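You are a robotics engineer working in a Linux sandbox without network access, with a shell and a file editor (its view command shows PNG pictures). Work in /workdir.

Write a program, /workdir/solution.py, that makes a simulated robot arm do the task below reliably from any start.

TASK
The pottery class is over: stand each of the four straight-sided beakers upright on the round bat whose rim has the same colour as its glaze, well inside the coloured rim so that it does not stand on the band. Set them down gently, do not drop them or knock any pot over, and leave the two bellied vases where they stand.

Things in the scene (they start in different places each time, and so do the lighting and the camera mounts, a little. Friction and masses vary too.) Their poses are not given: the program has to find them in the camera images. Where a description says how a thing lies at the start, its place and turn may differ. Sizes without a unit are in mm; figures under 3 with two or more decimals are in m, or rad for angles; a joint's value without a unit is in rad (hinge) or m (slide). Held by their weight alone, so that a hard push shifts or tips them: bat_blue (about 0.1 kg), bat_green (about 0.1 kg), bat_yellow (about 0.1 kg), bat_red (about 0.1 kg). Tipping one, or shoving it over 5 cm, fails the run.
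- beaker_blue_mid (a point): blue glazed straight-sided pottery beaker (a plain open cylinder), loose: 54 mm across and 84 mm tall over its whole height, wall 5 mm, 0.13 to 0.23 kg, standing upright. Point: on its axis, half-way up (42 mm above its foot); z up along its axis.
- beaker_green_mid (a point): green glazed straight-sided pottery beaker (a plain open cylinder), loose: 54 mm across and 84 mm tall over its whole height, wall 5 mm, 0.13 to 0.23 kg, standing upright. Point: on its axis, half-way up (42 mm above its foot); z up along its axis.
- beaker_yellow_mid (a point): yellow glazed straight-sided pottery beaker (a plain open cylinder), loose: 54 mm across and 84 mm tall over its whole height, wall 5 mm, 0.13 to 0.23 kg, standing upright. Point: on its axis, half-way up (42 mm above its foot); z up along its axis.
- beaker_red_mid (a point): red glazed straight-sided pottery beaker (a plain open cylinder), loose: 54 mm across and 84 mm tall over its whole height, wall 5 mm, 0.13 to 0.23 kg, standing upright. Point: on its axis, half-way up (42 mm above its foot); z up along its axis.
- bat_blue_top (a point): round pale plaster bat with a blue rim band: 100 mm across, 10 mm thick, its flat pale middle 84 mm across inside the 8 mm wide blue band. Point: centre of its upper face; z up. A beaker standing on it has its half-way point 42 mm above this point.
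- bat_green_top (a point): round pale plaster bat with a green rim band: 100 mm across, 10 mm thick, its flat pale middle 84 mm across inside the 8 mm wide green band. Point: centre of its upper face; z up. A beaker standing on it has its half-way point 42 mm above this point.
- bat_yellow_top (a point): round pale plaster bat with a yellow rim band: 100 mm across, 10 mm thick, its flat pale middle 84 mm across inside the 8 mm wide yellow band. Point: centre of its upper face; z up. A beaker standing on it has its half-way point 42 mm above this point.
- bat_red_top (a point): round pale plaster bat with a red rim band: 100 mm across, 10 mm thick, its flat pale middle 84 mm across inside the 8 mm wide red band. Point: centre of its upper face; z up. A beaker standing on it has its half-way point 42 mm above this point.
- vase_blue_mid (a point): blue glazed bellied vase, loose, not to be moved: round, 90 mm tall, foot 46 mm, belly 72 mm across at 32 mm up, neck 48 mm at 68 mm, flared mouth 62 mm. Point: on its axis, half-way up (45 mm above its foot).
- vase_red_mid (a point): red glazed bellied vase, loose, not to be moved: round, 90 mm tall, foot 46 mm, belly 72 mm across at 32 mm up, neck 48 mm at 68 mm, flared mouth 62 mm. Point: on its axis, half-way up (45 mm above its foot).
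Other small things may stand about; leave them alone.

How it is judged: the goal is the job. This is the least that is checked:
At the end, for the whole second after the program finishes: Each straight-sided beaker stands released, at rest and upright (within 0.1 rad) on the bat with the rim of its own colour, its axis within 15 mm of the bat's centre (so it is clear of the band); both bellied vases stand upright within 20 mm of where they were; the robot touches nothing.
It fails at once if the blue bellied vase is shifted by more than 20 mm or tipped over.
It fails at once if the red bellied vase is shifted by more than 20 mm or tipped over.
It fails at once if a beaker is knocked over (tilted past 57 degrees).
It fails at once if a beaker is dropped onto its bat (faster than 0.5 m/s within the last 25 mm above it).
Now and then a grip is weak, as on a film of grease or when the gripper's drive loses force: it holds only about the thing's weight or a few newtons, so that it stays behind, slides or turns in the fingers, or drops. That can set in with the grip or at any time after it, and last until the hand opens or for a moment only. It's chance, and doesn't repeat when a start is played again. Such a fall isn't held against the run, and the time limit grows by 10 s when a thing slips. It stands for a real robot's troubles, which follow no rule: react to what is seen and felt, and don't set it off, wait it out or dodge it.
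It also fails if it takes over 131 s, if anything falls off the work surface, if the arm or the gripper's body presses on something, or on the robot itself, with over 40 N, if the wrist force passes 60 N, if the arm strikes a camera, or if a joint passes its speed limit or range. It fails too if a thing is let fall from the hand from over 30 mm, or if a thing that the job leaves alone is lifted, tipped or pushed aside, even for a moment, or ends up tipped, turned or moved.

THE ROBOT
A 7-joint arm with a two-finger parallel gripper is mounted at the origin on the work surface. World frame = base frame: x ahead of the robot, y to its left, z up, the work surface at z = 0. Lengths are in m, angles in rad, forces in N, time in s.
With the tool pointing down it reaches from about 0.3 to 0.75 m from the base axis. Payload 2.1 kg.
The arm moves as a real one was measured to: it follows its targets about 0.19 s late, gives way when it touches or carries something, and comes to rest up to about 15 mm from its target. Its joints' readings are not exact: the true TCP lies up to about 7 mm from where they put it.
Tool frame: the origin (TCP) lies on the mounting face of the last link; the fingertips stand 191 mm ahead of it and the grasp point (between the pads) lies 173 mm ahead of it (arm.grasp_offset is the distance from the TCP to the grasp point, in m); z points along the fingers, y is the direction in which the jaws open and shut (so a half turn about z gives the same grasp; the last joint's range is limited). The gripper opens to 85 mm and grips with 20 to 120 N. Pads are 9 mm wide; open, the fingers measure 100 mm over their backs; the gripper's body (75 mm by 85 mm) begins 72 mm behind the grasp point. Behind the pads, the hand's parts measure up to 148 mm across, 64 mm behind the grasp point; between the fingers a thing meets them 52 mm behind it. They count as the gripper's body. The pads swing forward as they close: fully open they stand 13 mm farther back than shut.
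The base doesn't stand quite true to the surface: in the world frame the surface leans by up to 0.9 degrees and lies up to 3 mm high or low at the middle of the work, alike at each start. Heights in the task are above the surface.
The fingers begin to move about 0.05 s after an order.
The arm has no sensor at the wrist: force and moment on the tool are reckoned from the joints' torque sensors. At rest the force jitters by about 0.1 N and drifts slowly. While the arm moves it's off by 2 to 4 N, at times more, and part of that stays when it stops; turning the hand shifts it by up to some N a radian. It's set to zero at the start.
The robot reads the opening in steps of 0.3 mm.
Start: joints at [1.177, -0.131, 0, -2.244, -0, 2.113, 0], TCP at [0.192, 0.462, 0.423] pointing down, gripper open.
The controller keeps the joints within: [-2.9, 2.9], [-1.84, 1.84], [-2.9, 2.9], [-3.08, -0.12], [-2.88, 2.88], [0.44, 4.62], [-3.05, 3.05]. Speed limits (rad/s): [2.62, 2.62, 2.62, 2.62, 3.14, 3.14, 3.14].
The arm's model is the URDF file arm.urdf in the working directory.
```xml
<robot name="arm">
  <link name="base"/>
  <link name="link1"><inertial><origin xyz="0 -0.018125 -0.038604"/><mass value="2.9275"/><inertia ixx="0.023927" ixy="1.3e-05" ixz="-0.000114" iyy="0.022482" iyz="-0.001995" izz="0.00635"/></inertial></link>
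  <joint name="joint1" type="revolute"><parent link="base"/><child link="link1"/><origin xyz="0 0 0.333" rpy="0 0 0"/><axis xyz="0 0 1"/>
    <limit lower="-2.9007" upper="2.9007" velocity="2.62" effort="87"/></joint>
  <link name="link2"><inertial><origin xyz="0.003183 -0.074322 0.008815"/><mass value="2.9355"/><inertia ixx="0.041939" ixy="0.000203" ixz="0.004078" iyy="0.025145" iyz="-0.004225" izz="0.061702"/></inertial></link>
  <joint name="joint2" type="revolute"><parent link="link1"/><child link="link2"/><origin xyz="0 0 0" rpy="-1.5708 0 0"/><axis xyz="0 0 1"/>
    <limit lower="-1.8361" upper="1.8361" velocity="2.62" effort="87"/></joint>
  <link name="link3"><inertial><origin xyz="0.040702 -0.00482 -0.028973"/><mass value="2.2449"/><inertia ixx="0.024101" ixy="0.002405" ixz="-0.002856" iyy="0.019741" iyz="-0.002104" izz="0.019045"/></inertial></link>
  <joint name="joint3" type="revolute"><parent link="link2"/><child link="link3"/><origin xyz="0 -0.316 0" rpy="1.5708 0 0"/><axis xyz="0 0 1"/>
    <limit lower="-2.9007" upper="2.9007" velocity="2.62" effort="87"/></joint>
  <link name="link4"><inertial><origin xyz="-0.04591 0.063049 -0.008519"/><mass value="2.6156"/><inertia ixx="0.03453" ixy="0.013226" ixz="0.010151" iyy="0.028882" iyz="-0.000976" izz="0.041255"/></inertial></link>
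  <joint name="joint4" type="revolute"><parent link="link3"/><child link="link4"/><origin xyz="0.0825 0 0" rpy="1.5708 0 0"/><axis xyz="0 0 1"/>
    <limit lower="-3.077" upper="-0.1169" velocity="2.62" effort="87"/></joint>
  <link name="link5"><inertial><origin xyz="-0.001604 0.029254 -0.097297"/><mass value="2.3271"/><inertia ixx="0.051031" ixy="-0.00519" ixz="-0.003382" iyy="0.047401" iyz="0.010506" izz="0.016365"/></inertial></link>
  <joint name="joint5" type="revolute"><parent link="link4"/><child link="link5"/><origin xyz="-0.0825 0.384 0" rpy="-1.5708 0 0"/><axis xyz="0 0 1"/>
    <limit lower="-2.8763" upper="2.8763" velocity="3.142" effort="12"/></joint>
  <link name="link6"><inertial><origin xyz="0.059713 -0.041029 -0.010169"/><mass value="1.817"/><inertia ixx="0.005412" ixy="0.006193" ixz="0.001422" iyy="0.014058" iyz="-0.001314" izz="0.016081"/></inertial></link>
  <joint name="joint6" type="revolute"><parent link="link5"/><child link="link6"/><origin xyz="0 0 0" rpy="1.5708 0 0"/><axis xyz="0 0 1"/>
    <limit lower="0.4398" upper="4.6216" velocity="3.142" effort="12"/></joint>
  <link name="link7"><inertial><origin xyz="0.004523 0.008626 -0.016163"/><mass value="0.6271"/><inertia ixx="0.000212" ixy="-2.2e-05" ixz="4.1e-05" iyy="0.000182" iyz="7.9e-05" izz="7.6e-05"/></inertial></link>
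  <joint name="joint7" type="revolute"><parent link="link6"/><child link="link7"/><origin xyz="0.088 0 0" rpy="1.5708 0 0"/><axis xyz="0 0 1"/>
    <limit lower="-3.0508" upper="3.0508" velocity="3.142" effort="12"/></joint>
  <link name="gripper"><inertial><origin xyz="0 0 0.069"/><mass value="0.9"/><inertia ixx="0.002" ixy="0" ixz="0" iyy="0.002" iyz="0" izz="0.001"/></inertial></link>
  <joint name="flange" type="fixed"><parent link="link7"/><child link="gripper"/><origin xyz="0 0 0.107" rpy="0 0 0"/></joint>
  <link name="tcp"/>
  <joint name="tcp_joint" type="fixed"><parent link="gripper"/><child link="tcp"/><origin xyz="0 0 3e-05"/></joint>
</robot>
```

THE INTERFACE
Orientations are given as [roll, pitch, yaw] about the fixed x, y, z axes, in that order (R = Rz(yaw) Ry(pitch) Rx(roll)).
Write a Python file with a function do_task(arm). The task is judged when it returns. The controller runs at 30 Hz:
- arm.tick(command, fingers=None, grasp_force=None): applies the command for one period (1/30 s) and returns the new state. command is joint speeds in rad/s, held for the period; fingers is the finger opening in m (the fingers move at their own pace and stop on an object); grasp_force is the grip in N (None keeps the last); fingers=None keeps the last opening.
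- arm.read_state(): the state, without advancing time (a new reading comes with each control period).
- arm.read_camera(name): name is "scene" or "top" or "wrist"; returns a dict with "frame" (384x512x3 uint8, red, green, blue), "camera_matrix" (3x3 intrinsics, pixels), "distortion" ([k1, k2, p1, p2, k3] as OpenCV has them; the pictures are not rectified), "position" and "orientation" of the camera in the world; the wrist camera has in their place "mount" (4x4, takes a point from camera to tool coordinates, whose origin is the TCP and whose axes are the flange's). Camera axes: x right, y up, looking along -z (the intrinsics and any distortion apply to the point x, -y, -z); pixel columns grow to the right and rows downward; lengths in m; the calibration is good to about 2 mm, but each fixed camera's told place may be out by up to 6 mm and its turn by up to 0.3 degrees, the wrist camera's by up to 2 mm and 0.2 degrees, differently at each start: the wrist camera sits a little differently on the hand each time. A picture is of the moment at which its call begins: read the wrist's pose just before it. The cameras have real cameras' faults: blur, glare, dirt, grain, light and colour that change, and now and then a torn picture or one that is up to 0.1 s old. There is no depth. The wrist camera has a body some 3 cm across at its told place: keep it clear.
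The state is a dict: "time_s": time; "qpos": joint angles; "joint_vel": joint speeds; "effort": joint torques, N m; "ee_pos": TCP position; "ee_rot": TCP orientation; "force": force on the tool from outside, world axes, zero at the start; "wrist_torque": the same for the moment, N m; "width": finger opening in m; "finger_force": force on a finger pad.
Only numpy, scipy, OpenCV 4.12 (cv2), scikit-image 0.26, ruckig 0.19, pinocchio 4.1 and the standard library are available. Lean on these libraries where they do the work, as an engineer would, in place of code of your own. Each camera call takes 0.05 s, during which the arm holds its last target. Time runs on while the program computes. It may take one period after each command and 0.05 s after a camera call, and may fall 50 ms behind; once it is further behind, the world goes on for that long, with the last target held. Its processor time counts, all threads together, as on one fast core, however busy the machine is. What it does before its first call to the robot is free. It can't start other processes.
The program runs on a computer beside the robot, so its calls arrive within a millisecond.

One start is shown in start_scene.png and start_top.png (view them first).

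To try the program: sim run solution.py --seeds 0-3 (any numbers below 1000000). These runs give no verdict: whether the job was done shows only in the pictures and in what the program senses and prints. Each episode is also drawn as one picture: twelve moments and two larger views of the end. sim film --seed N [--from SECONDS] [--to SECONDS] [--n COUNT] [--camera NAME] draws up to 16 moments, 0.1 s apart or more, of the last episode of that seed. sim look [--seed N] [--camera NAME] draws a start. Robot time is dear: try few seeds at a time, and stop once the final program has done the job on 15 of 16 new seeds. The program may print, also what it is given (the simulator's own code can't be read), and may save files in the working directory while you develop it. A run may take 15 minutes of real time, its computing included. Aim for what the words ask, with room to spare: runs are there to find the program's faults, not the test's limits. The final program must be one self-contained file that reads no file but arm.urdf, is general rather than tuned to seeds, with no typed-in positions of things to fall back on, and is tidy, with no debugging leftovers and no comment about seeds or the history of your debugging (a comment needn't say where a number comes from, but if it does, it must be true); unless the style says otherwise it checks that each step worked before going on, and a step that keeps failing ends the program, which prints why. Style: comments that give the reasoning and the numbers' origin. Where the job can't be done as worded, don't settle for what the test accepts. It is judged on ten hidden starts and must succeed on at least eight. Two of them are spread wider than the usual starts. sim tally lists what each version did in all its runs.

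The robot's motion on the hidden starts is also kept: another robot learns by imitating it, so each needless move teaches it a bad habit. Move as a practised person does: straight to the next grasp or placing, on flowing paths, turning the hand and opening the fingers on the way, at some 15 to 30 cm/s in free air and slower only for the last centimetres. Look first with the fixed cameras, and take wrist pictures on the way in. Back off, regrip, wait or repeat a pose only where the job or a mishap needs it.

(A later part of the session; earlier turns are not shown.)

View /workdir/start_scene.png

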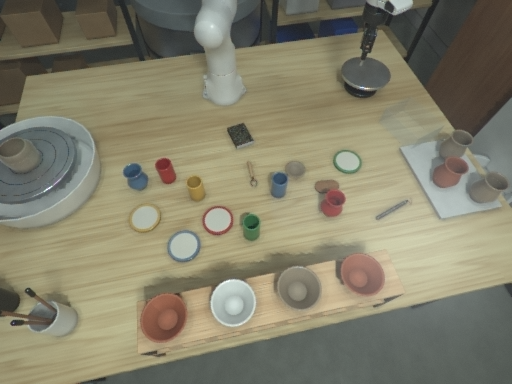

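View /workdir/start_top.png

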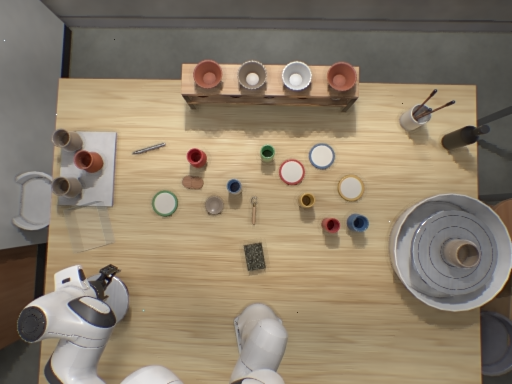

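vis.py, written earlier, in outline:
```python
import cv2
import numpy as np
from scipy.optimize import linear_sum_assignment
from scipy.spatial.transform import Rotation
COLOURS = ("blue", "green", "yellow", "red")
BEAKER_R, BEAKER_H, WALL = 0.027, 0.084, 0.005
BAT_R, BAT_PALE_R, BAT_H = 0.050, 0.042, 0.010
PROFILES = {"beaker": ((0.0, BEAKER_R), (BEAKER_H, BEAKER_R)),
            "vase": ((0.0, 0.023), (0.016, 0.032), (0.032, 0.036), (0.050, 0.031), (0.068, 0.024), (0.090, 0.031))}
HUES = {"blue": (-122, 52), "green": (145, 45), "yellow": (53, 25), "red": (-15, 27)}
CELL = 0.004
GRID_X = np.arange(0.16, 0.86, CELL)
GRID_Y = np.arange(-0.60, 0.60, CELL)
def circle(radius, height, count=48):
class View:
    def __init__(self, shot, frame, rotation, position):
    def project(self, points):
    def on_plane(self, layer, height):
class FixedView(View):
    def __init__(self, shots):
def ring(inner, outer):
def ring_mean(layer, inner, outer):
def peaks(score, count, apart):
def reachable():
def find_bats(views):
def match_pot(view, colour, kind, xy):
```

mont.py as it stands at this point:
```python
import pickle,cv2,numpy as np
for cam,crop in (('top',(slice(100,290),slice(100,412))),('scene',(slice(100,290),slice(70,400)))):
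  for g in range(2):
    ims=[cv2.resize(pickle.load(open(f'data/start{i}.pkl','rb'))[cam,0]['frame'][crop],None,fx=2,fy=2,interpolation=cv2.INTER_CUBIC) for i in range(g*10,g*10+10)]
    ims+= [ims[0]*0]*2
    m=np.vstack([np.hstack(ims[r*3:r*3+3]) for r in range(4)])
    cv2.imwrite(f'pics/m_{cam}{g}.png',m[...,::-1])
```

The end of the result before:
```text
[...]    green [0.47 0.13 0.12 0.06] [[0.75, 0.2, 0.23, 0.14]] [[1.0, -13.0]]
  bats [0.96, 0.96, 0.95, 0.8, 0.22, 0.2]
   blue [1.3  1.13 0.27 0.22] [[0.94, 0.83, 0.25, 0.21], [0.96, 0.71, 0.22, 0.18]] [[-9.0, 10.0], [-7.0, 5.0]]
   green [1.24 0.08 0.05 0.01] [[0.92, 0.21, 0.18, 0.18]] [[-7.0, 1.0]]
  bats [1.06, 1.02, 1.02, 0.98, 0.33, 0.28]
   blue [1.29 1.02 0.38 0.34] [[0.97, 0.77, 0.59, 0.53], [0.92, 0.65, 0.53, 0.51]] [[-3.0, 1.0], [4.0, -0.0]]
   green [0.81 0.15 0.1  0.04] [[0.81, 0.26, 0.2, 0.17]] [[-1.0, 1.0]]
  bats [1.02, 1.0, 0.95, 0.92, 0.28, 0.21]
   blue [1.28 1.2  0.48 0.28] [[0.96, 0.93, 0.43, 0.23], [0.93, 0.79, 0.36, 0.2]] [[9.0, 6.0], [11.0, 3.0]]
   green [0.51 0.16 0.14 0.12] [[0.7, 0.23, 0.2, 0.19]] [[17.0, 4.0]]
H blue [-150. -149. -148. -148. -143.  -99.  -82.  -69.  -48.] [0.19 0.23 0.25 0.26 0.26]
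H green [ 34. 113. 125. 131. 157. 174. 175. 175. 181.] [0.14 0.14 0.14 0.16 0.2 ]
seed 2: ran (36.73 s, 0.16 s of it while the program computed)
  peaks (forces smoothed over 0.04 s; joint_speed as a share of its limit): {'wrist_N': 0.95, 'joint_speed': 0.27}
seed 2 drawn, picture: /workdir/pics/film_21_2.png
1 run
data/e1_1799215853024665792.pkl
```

```bash
cd /workdir; python3 -c "import matplotlib" ; cat > plot.py <<'E'
import cv2,numpy as np
def plot(path,t,panels,W=1800,H=220):
    im=np.full((H*len(panels),W,3),255,np.uint8); t=np.array(t); cs=[(0,0,220),(0,150,0),(220,0,0),(0,160,200),(200,0,200),(150,150,0),(0,0,0)]
    X=((t-t[0])/(t[-1]-t[0])*(W-70)+60)
    for k,(name,Y) in enumerate(panels):
        Y=np.array(Y,float).reshape(len(t),-1); lo,hi=np.nanmin(Y),np.nanmax(Y)+1e-9; f=lambda y:k*H+H-10-(y-lo)/(hi-lo)*(H-25)
        for s in range(int(t[0])+1,int(t[-1])+1):
            x=int(np.interp(s,t,X)); cv2.line(im,(x,k*H),(x,k*H+H),(230,230,230)); cv2.putText(im,str(s),(x,k*H+H-1),0,.3,(90,90,90))
        for y in list(np.linspace(lo,hi,5)): cv2.putText(im,'%.3g'%y,(0,int(f(y))),0,.4,(0,0,0)); cv2.line(im,(60,int(f(y))),(W,int(f(y))),(235,235,235))
        if lo<0<hi: cv2.line(im,(60,int(f(0))),(W,int(f(0))),(150,150,150))
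        for j in range(Y.shape[1]): cv2.polylines(im,[np.c_[X,f(Y[:,j])].astype(np.int32)],False,cs[j%7],1,cv2.LINE_AA)
        cv2.putText(im,name,(70,k*H+14),0,.5,(0,0,0))
    cv2.imwrite(path,im)
E
cat > a1.py <<'E'
import pickle,glob,numpy as np,cv2
from plot import plot
log,shots,bats,pots=pickle.load(open(sorted(glob.glob('data/e1*'))[-1],'rb'))
t=np.array([l[2]['time_s'] for l in log]); qt=np.array([l[0] for l in log]); x=np.array([l[1] for l in log]); g=lambda k:np.array([l[2][k] for l in log])
dl=lambda A,d:np.array([np.interp(t-d,t,a) for a in A.T]).T
for d in (.1,.13,.16,.19,.22): print(d,(dl(qt,d)-g('qpos')).std(0).round(4))
plot('pics/p.png',t,[('x',x[:,:3]),('err mm delayed',1000*(g('ee_pos')-dl(x[:,:3],.16))),('qerr mrad',1000*(g('qpos')-dl(qt,.16))),('qvel',g('joint_vel')),('F',g('force')),('rp',np.c_[g('ee_rot')[:,0]%(2*np.pi)-np.pi,g('ee_rot')[:,1]])])
cv2.imwrite('pics/w.png',np.vstack([np.hstack([s[2]['frame'] for s in shots[r*3:r*3+3]]) for r in range(4)])[...,::-1])
E
python3 a1.py
```

View /workdir/pics/p.png

View /workdir/pics/w.png

```text
0.1 [0.0199 0.0389 0.0052 0.0535 0.     0.0297 0.0283]
0.13 [0.0145 0.0341 0.0052 0.0466 0.     0.0277 0.0229]
0.16 [0.0093 0.0293 0.0052 0.0398 0.     0.0256 0.0178]
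0.19 [0.005  0.0247 0.0052 0.0331 0.     0.0237 0.0134]
0.22 [0.0053 0.0202 0.0052 0.0268 0.     0.022  0.0108]
Traceback (most recent call last):
  File "<string>", line 1, in <module>
    import matplotlib
ModuleNotFoundError: No module named 'matplotlib'
```

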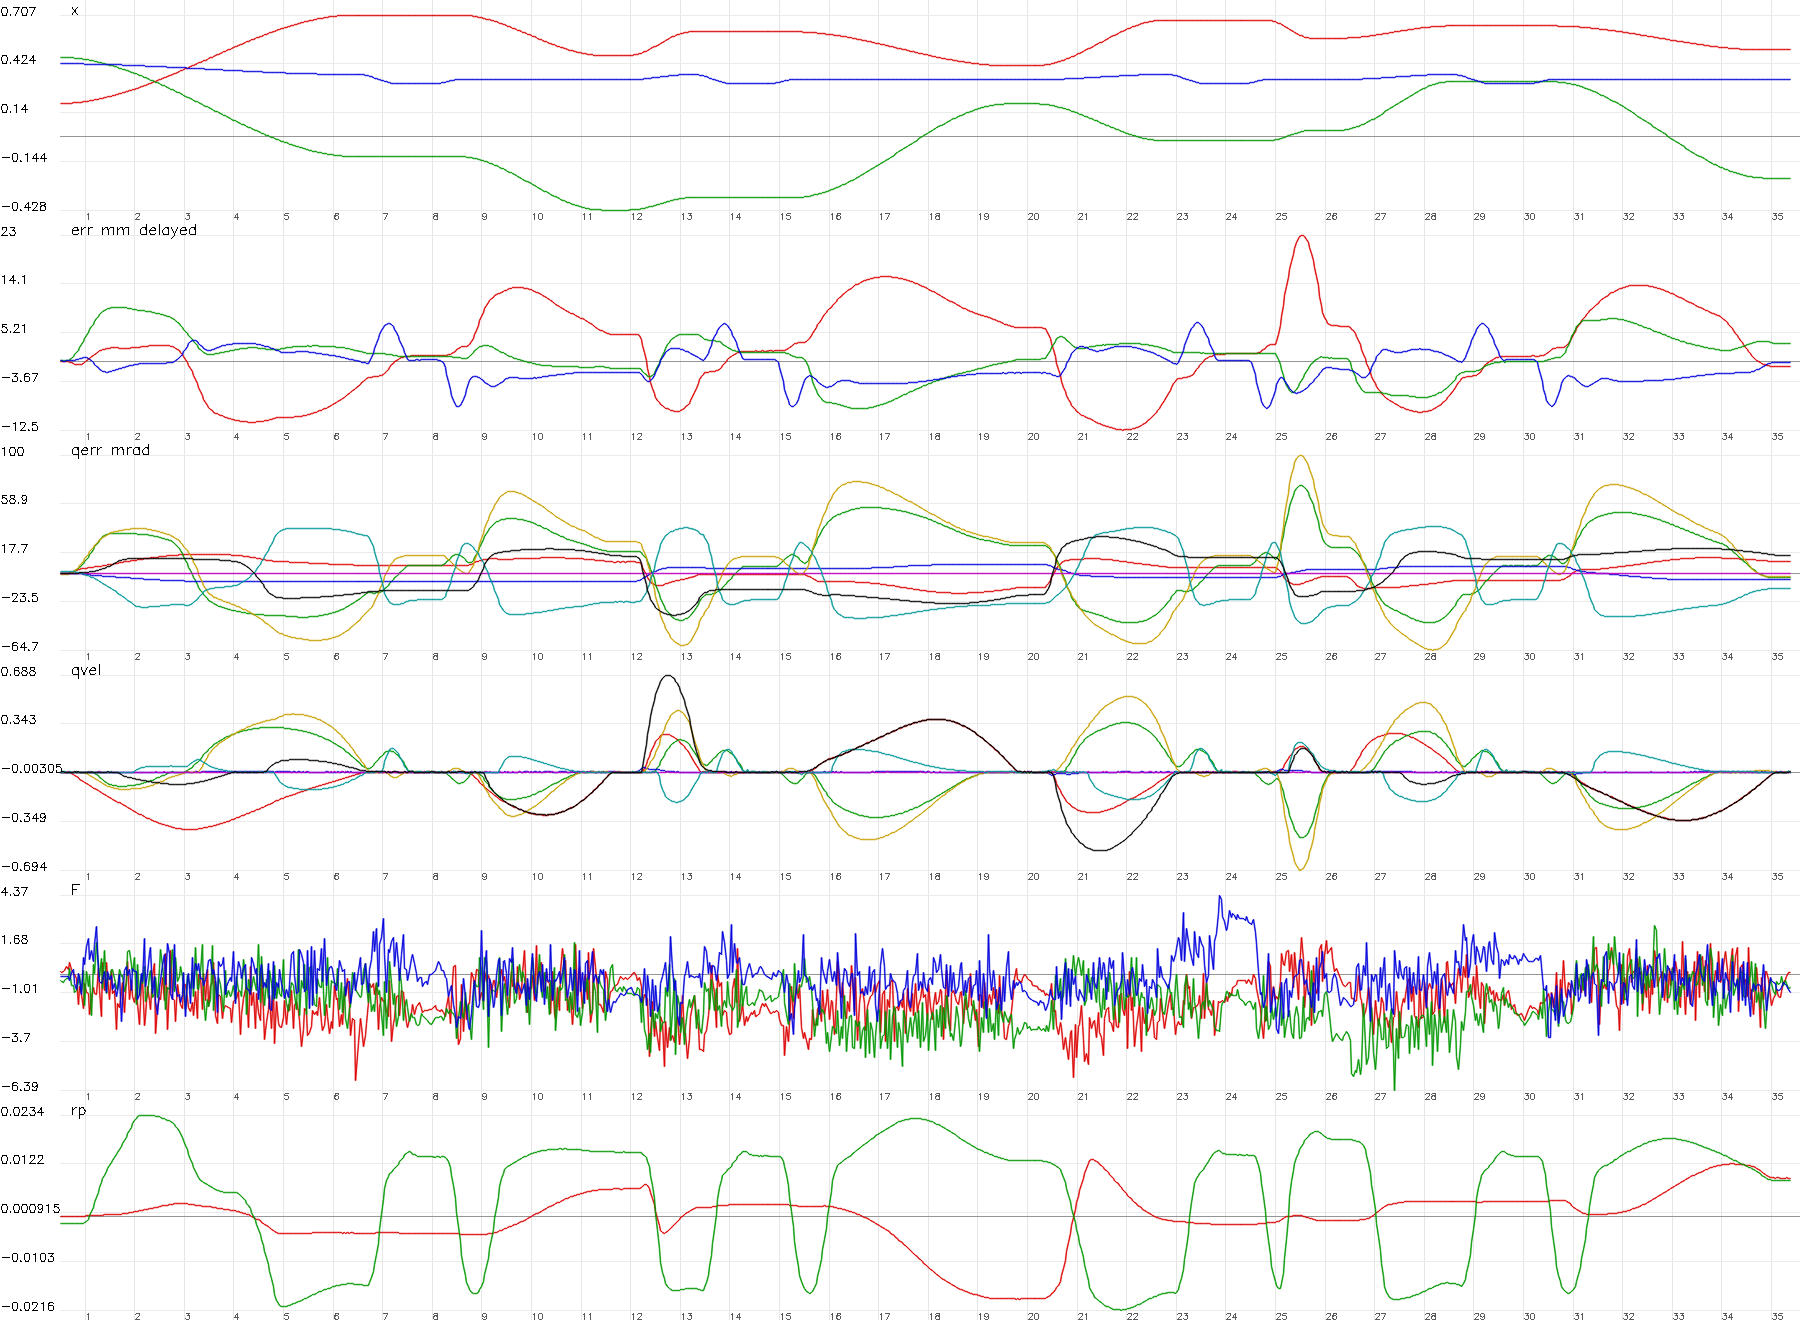

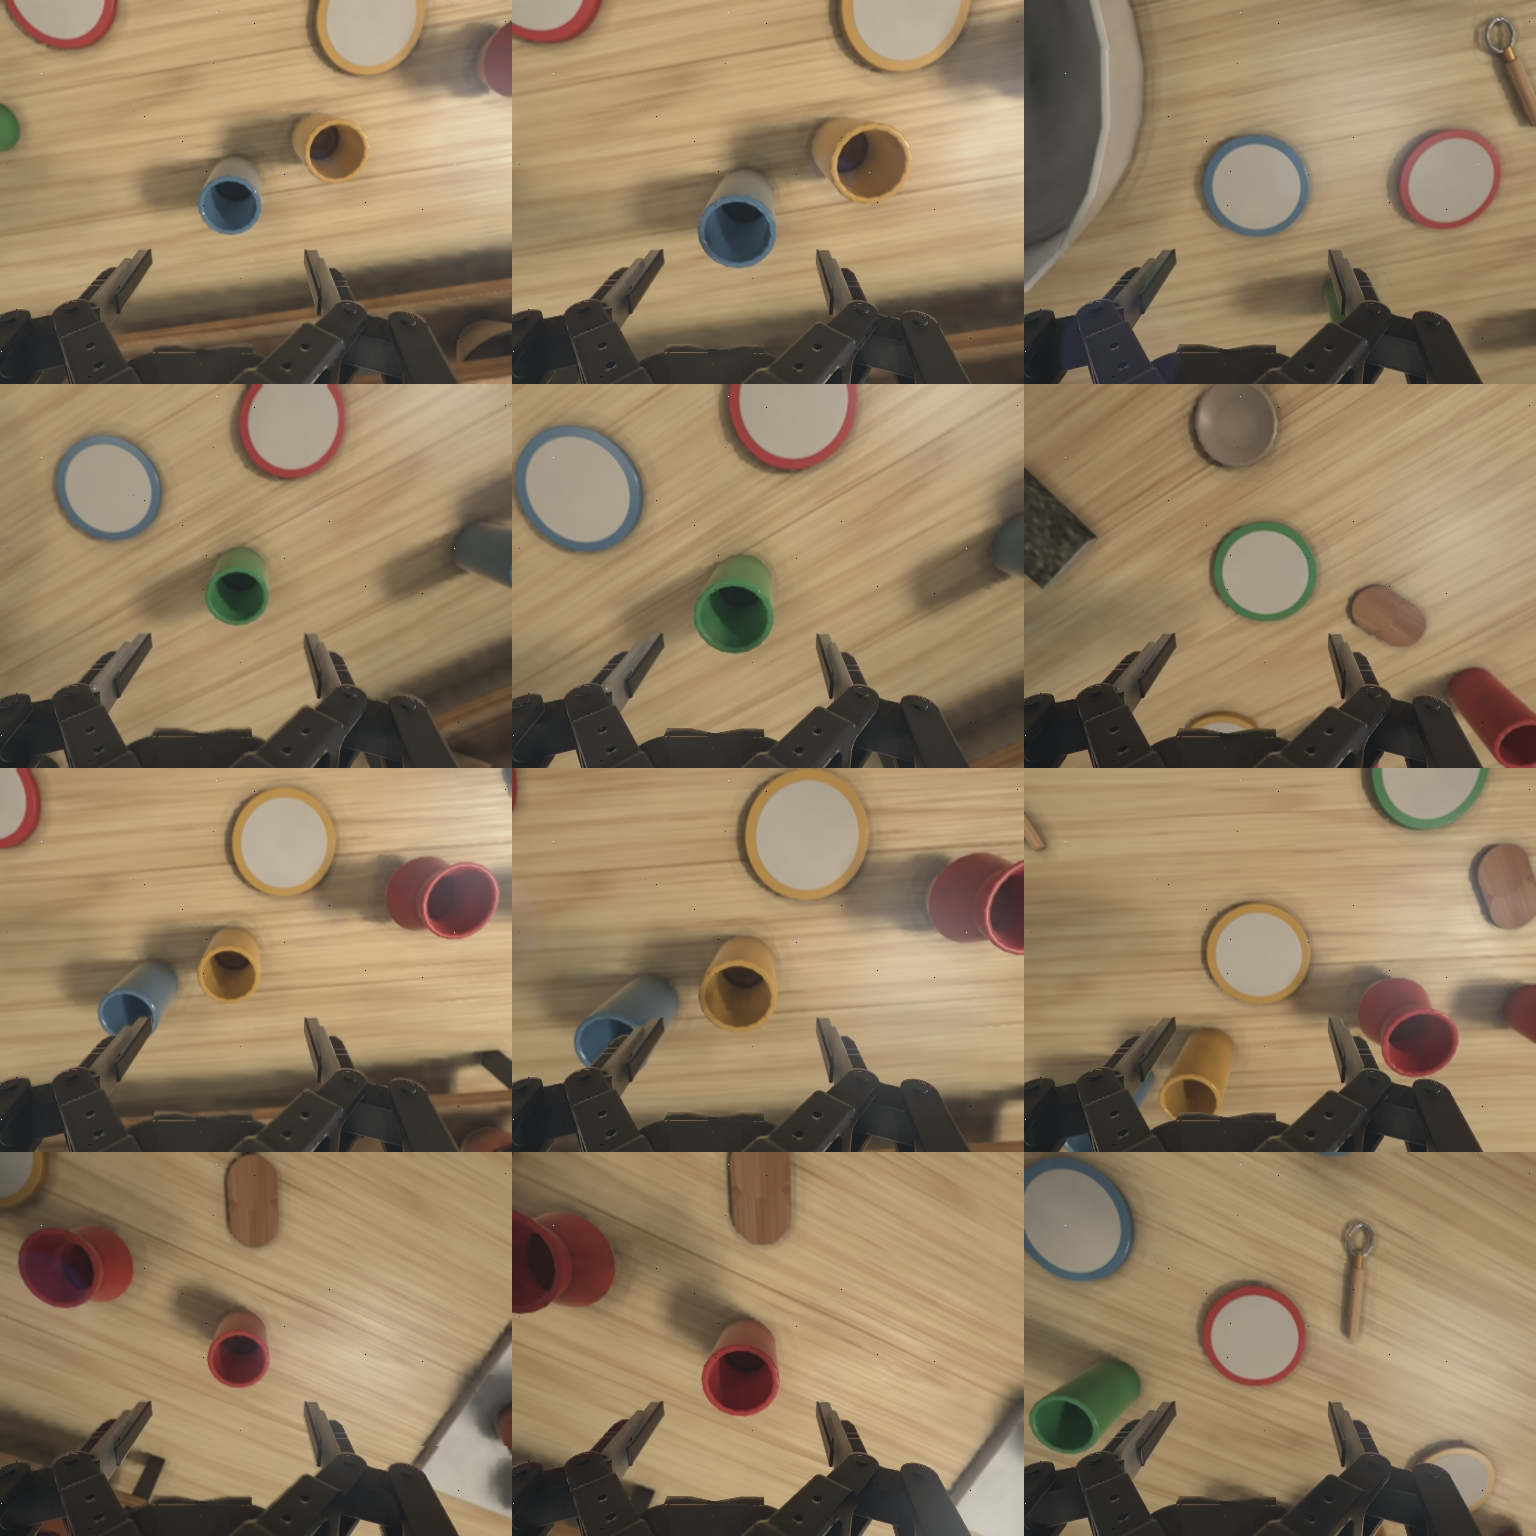

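```bash
cd /workdir; cat >> a1.py <<'E'
np.set_printoptions(precision=3,suppress=True,linewidth=150)
q=g('qpos'); v=g('joint_vel'); from scipy.signal import savgol_filter as sg
acc=sg(v,7,2,deriv=1,delta=1/30,axis=0)
for d in (0,.033,.066,.1):
    e=dl(qt,d)-q; print('d',d)
    for j in (0,1,3,5,6):
        m=np.abs(v[:,j])>.02
        A=np.c_[v[:,j],acc[:,j],np.sign(v[:,j])][m]; c,res=np.linalg.lstsq(A,e[m,j],rcond=None)[:2]; print(' ',j,c,np.sqrt(res/m.sum())*1000)
i=np.searchsorted(t,24.9)
for k in range(i,i+14): print(round(t[k],3),(qt[k]-qt[k-1])[[0,1,3,5,6]]*30,v[k][[0,1,3,5,6]])
print(q[np.searchsorted(t,7.9):][:5]); print(np.unique(np.diff(t).round(3)))
E
python3 a1.py
```

```text
0.1 [0.0199 0.0389 0.0052 0.0535 0.     0.0297 0.0283]
0.13 [0.0145 0.0341 0.0052 0.0466 0.     0.0277 0.0229]
0.16 [0.0093 0.0293 0.0052 0.0398 0.     0.0256 0.0178]
0.19 [0.005  0.0247 0.0052 0.0331 0.     0.0237 0.0134]
0.22 [0.0053 0.0202 0.0052 0.0268 0.     0.022  0.0108]
d 0
  0 [0.183 0.013 0.005] [2.45]
  1 [0.253 0.026 0.015] [11.965]
  3 [0.248 0.02  0.024] [11.53]
  5 [0.219 0.014 0.026] [5.387]
  6 [0.186 0.014 0.014] [2.474]
d 0.033
  0 [0.151 0.008 0.005] [2.366]
  1 [0.225 0.02  0.015] [11.505]
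  3 [0.22  0.013 0.023] [11.532]
  5 [0.189 0.009 0.026] [5.022]
  6 [0.154 0.009 0.014] [2.285]
d 0.066
  0 [0.119 0.004 0.005] [2.327]
  1 [0.195 0.015 0.014] [11.186]
  3 [0.19  0.006 0.022] [11.64]
  5 [0.159 0.005 0.026] [4.796]
  6 [0.122 0.004 0.014] [2.21]
d 0.1
  0 [0.085 0.001 0.005] [2.31]
  1 [0.163 0.009 0.014] [10.955]
  3 [0.159 0.    0.021] [11.813]
  5 [0.126 0.001 0.026] [4.695]
  6 [0.089 0.001 0.014] [2.204]
24.925 [ 0.048 -0.186 -0.298  0.111  0.048] [-0.    -0.078  0.001 -0.01  -0.   ]
24.958 [ 0.064 -0.249 -0.396  0.147  0.064] [ 0.001 -0.067  0.    -0.018  0.   ]
24.992 [ 0.08  -0.303 -0.482  0.178  0.08 ] [ 0.001 -0.056 -0.    -0.021  0.   ]
25.025 [ 0.094 -0.351 -0.555  0.204  0.094] [-0.    -0.047 -0.004 -0.015  0.   ]
25.058 [ 0.108 -0.391 -0.616  0.225  0.108] [-0.001 -0.052 -0.036  0.001 -0.   ]
25.092 [ 0.12  -0.424 -0.664  0.24   0.12 ] [ 0.003 -0.072 -0.09  -0.001  0.   ]
25.125 [ 0.131 -0.45  -0.702  0.252  0.131] [ 0.015 -0.102 -0.156 -0.001 -0.   ]
25.158 [ 0.141 -0.47  -0.729  0.258  0.141] [ 0.033 -0.139 -0.228  0.    -0.   ]
25.192 [ 0.149 -0.484 -0.745  0.261  0.149] [ 0.053 -0.18  -0.298 -0.001 -0.   ]
25.225 [ 0.156 -0.492 -0.753  0.261  0.156] [ 0.074 -0.222 -0.365 -0.001 -0.001]
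25.258 [ 0.162 -0.494 -0.751  0.257  0.162] [ 0.093 -0.266 -0.428  0.005  0.   ]
25.292 [ 0.166 -0.492 -0.742  0.25   0.166] [ 0.112 -0.307 -0.49   0.058  0.021]
25.325 [ 0.168 -0.484 -0.725  0.241  0.168] [ 0.128 -0.345 -0.548  0.114  0.058]
25.358 [ 0.168 -0.471 -0.701  0.23   0.168] [ 0.144 -0.379 -0.598  0.156  0.091]
[[-0.158  0.652 -0.007 -1.44  -0.     2.078 -0.015]
 [-0.158  0.652 -0.007 -1.44  -0.     2.078 -0.015]
 [-0.158  0.652 -0.007 -1.44   0.     2.078 -0.015]
 [-0.158  0.652 -0.007 -1.44   0.     2.078 -0.015]
 [-0.158  0.652 -0.007 -1.44   0.     2.078 -0.015]]
[0.033 0.083]
```

```bash
cd /workdir; cat > a2.py <<'E'
exec(open('a1.py').read().split("for d in")[0])
import pinocchio as pin
from scipy.optimize import least_squares
from scipy.signal import savgol_filter as sg
np.set_printoptions(precision=3,suppress=True,linewidth=150)
M=pin.buildModelFromUrdf('arm.urdf'); D=M.createData(); F=M.getFrameId('tcp')
q=g('qpos'); v=g('joint_vel'); acc=sg(v,7,2,deriv=1,delta=1/30,axis=0)
J=np.array([pin.computeFrameJacobian(M,D,a,F,pin.LOCAL_WORLD_ALIGNED).copy() for a in q]); Ma=np.array([pin.crba(M,D,a).copy() for a in q])
A=np.einsum('nki,nkj->nij',J[:,:3],J[:,:3]); B=np.einsum('nki,nkj->nij',J[:,3:],J[:,3:])
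Kq=np.diag([40,30,50,25,35,25,10.]); Dq=np.diag([4,6,5,5,3,2,1.])
js=[0,1,3,5,6]; m=np.abs(v[:,js])>.02
def res(p):
    e=dl(qt,p[0])-q; K=Kq+p[1]*A+p[2]*B; Dm=Dq*p[3]+p[4]*A+p[5]*B
    tau=np.einsum('nij,nj->ni',K,e)-np.einsum('nij,nj->ni',Dm,v)-np.einsum('nij,nj->ni',Ma,acc)
    return ((tau[:,js]-p[6:11]*np.sign(v[:,js]))*m)
r=least_squares(lambda p:res(p).ravel(),[.05,750,15,1,37,2,1,1,1,.5,.3]); print(r.x,np.sqrt((res(r.x)**2).sum(0)/m.sum(0)))
E
python3 a2.py
python3 - <<'E'
import sys; sys.path.insert(0,'/workdir')
import os; os.chdir('/workdir')
from vis import *
import pickle,io,contextlib
P=[];B=[]
for i in range(20):
    d=pickle.load(open(f'data/start{i}.pkl','rb'))
    with contextlib.redirect_stdout(io.StringIO()):
        vs=[FixedView([d[c,k] for k in range(3)]) for c in ('top','scene')]
        bats=find_bats(vs); pots={c:find_pots(vs,c) for c in COLOURS}
    p=np.array([x for c in pots.values() for x in c.values()]); b=np.array(list(bats.values())); be=np.array([c['beaker'] for c in pots.values()])
    dd=np.linalg.norm(p[:,None]-p,axis=2)+np.eye(6); print(i,dd.min().round(3),np.linalg.norm(p[:,None]-b,axis=2).min().round(3),end='; '); P+=list(be);B+=list(b)
    if i==0:
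        v=vs[0]; 
        cv2.imwrite('pics/pl.png',np.vstack([np.hstack([cv2.resize(v.on_plane(v.image,z),None,fx=2,fy=2) for v in vs]+[cv2.resize((vs[0].on_plane(vs[0].image,z)//2+vs[1].on_plane(vs[1].image,z)//2),None,fx=2,fy=2)]) for z in (0,.08,.12,.16)])[...,::-1])
for X in (np.array(P),np.array(B)):
    print(); print(X.min(0),X.max(0),np.hypot(*X.T).min(),np.hypot(*X.T).max(),np.hypot(*(X-[.31,-.67]).T).min())
E
```

View /workdir/pics/pl.png

```text
[  0.043 246.144   2.192   1.195  28.25    0.493   0.872   0.827   0.784   0.691   0.221] [0.288 0.408 0.268 0.109 0.046]
0 0.107 0.147; 1 0.101 0.126; 2 0.12 0.109; 3 0.097 0.122; 4 0.096 0.109; 5 0.137 0.125; 6 0.1 0.177; 7 0.114 0.119; 8 0.089 0.111; 9 0.081 0.124; 10 0.089 0.121; 11 0.097 0.112; 12 0.136 0.12; 13 0.123 0.123; 14 0.119 0.109; 15 0.1 0.112; 16 0.103 0.119; 17 0.137 0.134; 18 0.143 0.108; 19 0.088 0.111; 
[ 0.3177928  -0.44507943] [0.70738986 0.39793692] 0.42526250168278723 0.7179774181247 0.30127581377418244

[ 0.276 -0.462] [0.704 0.408] 0.44351775612708 0.7168402890463123 0.26349193536045873
```

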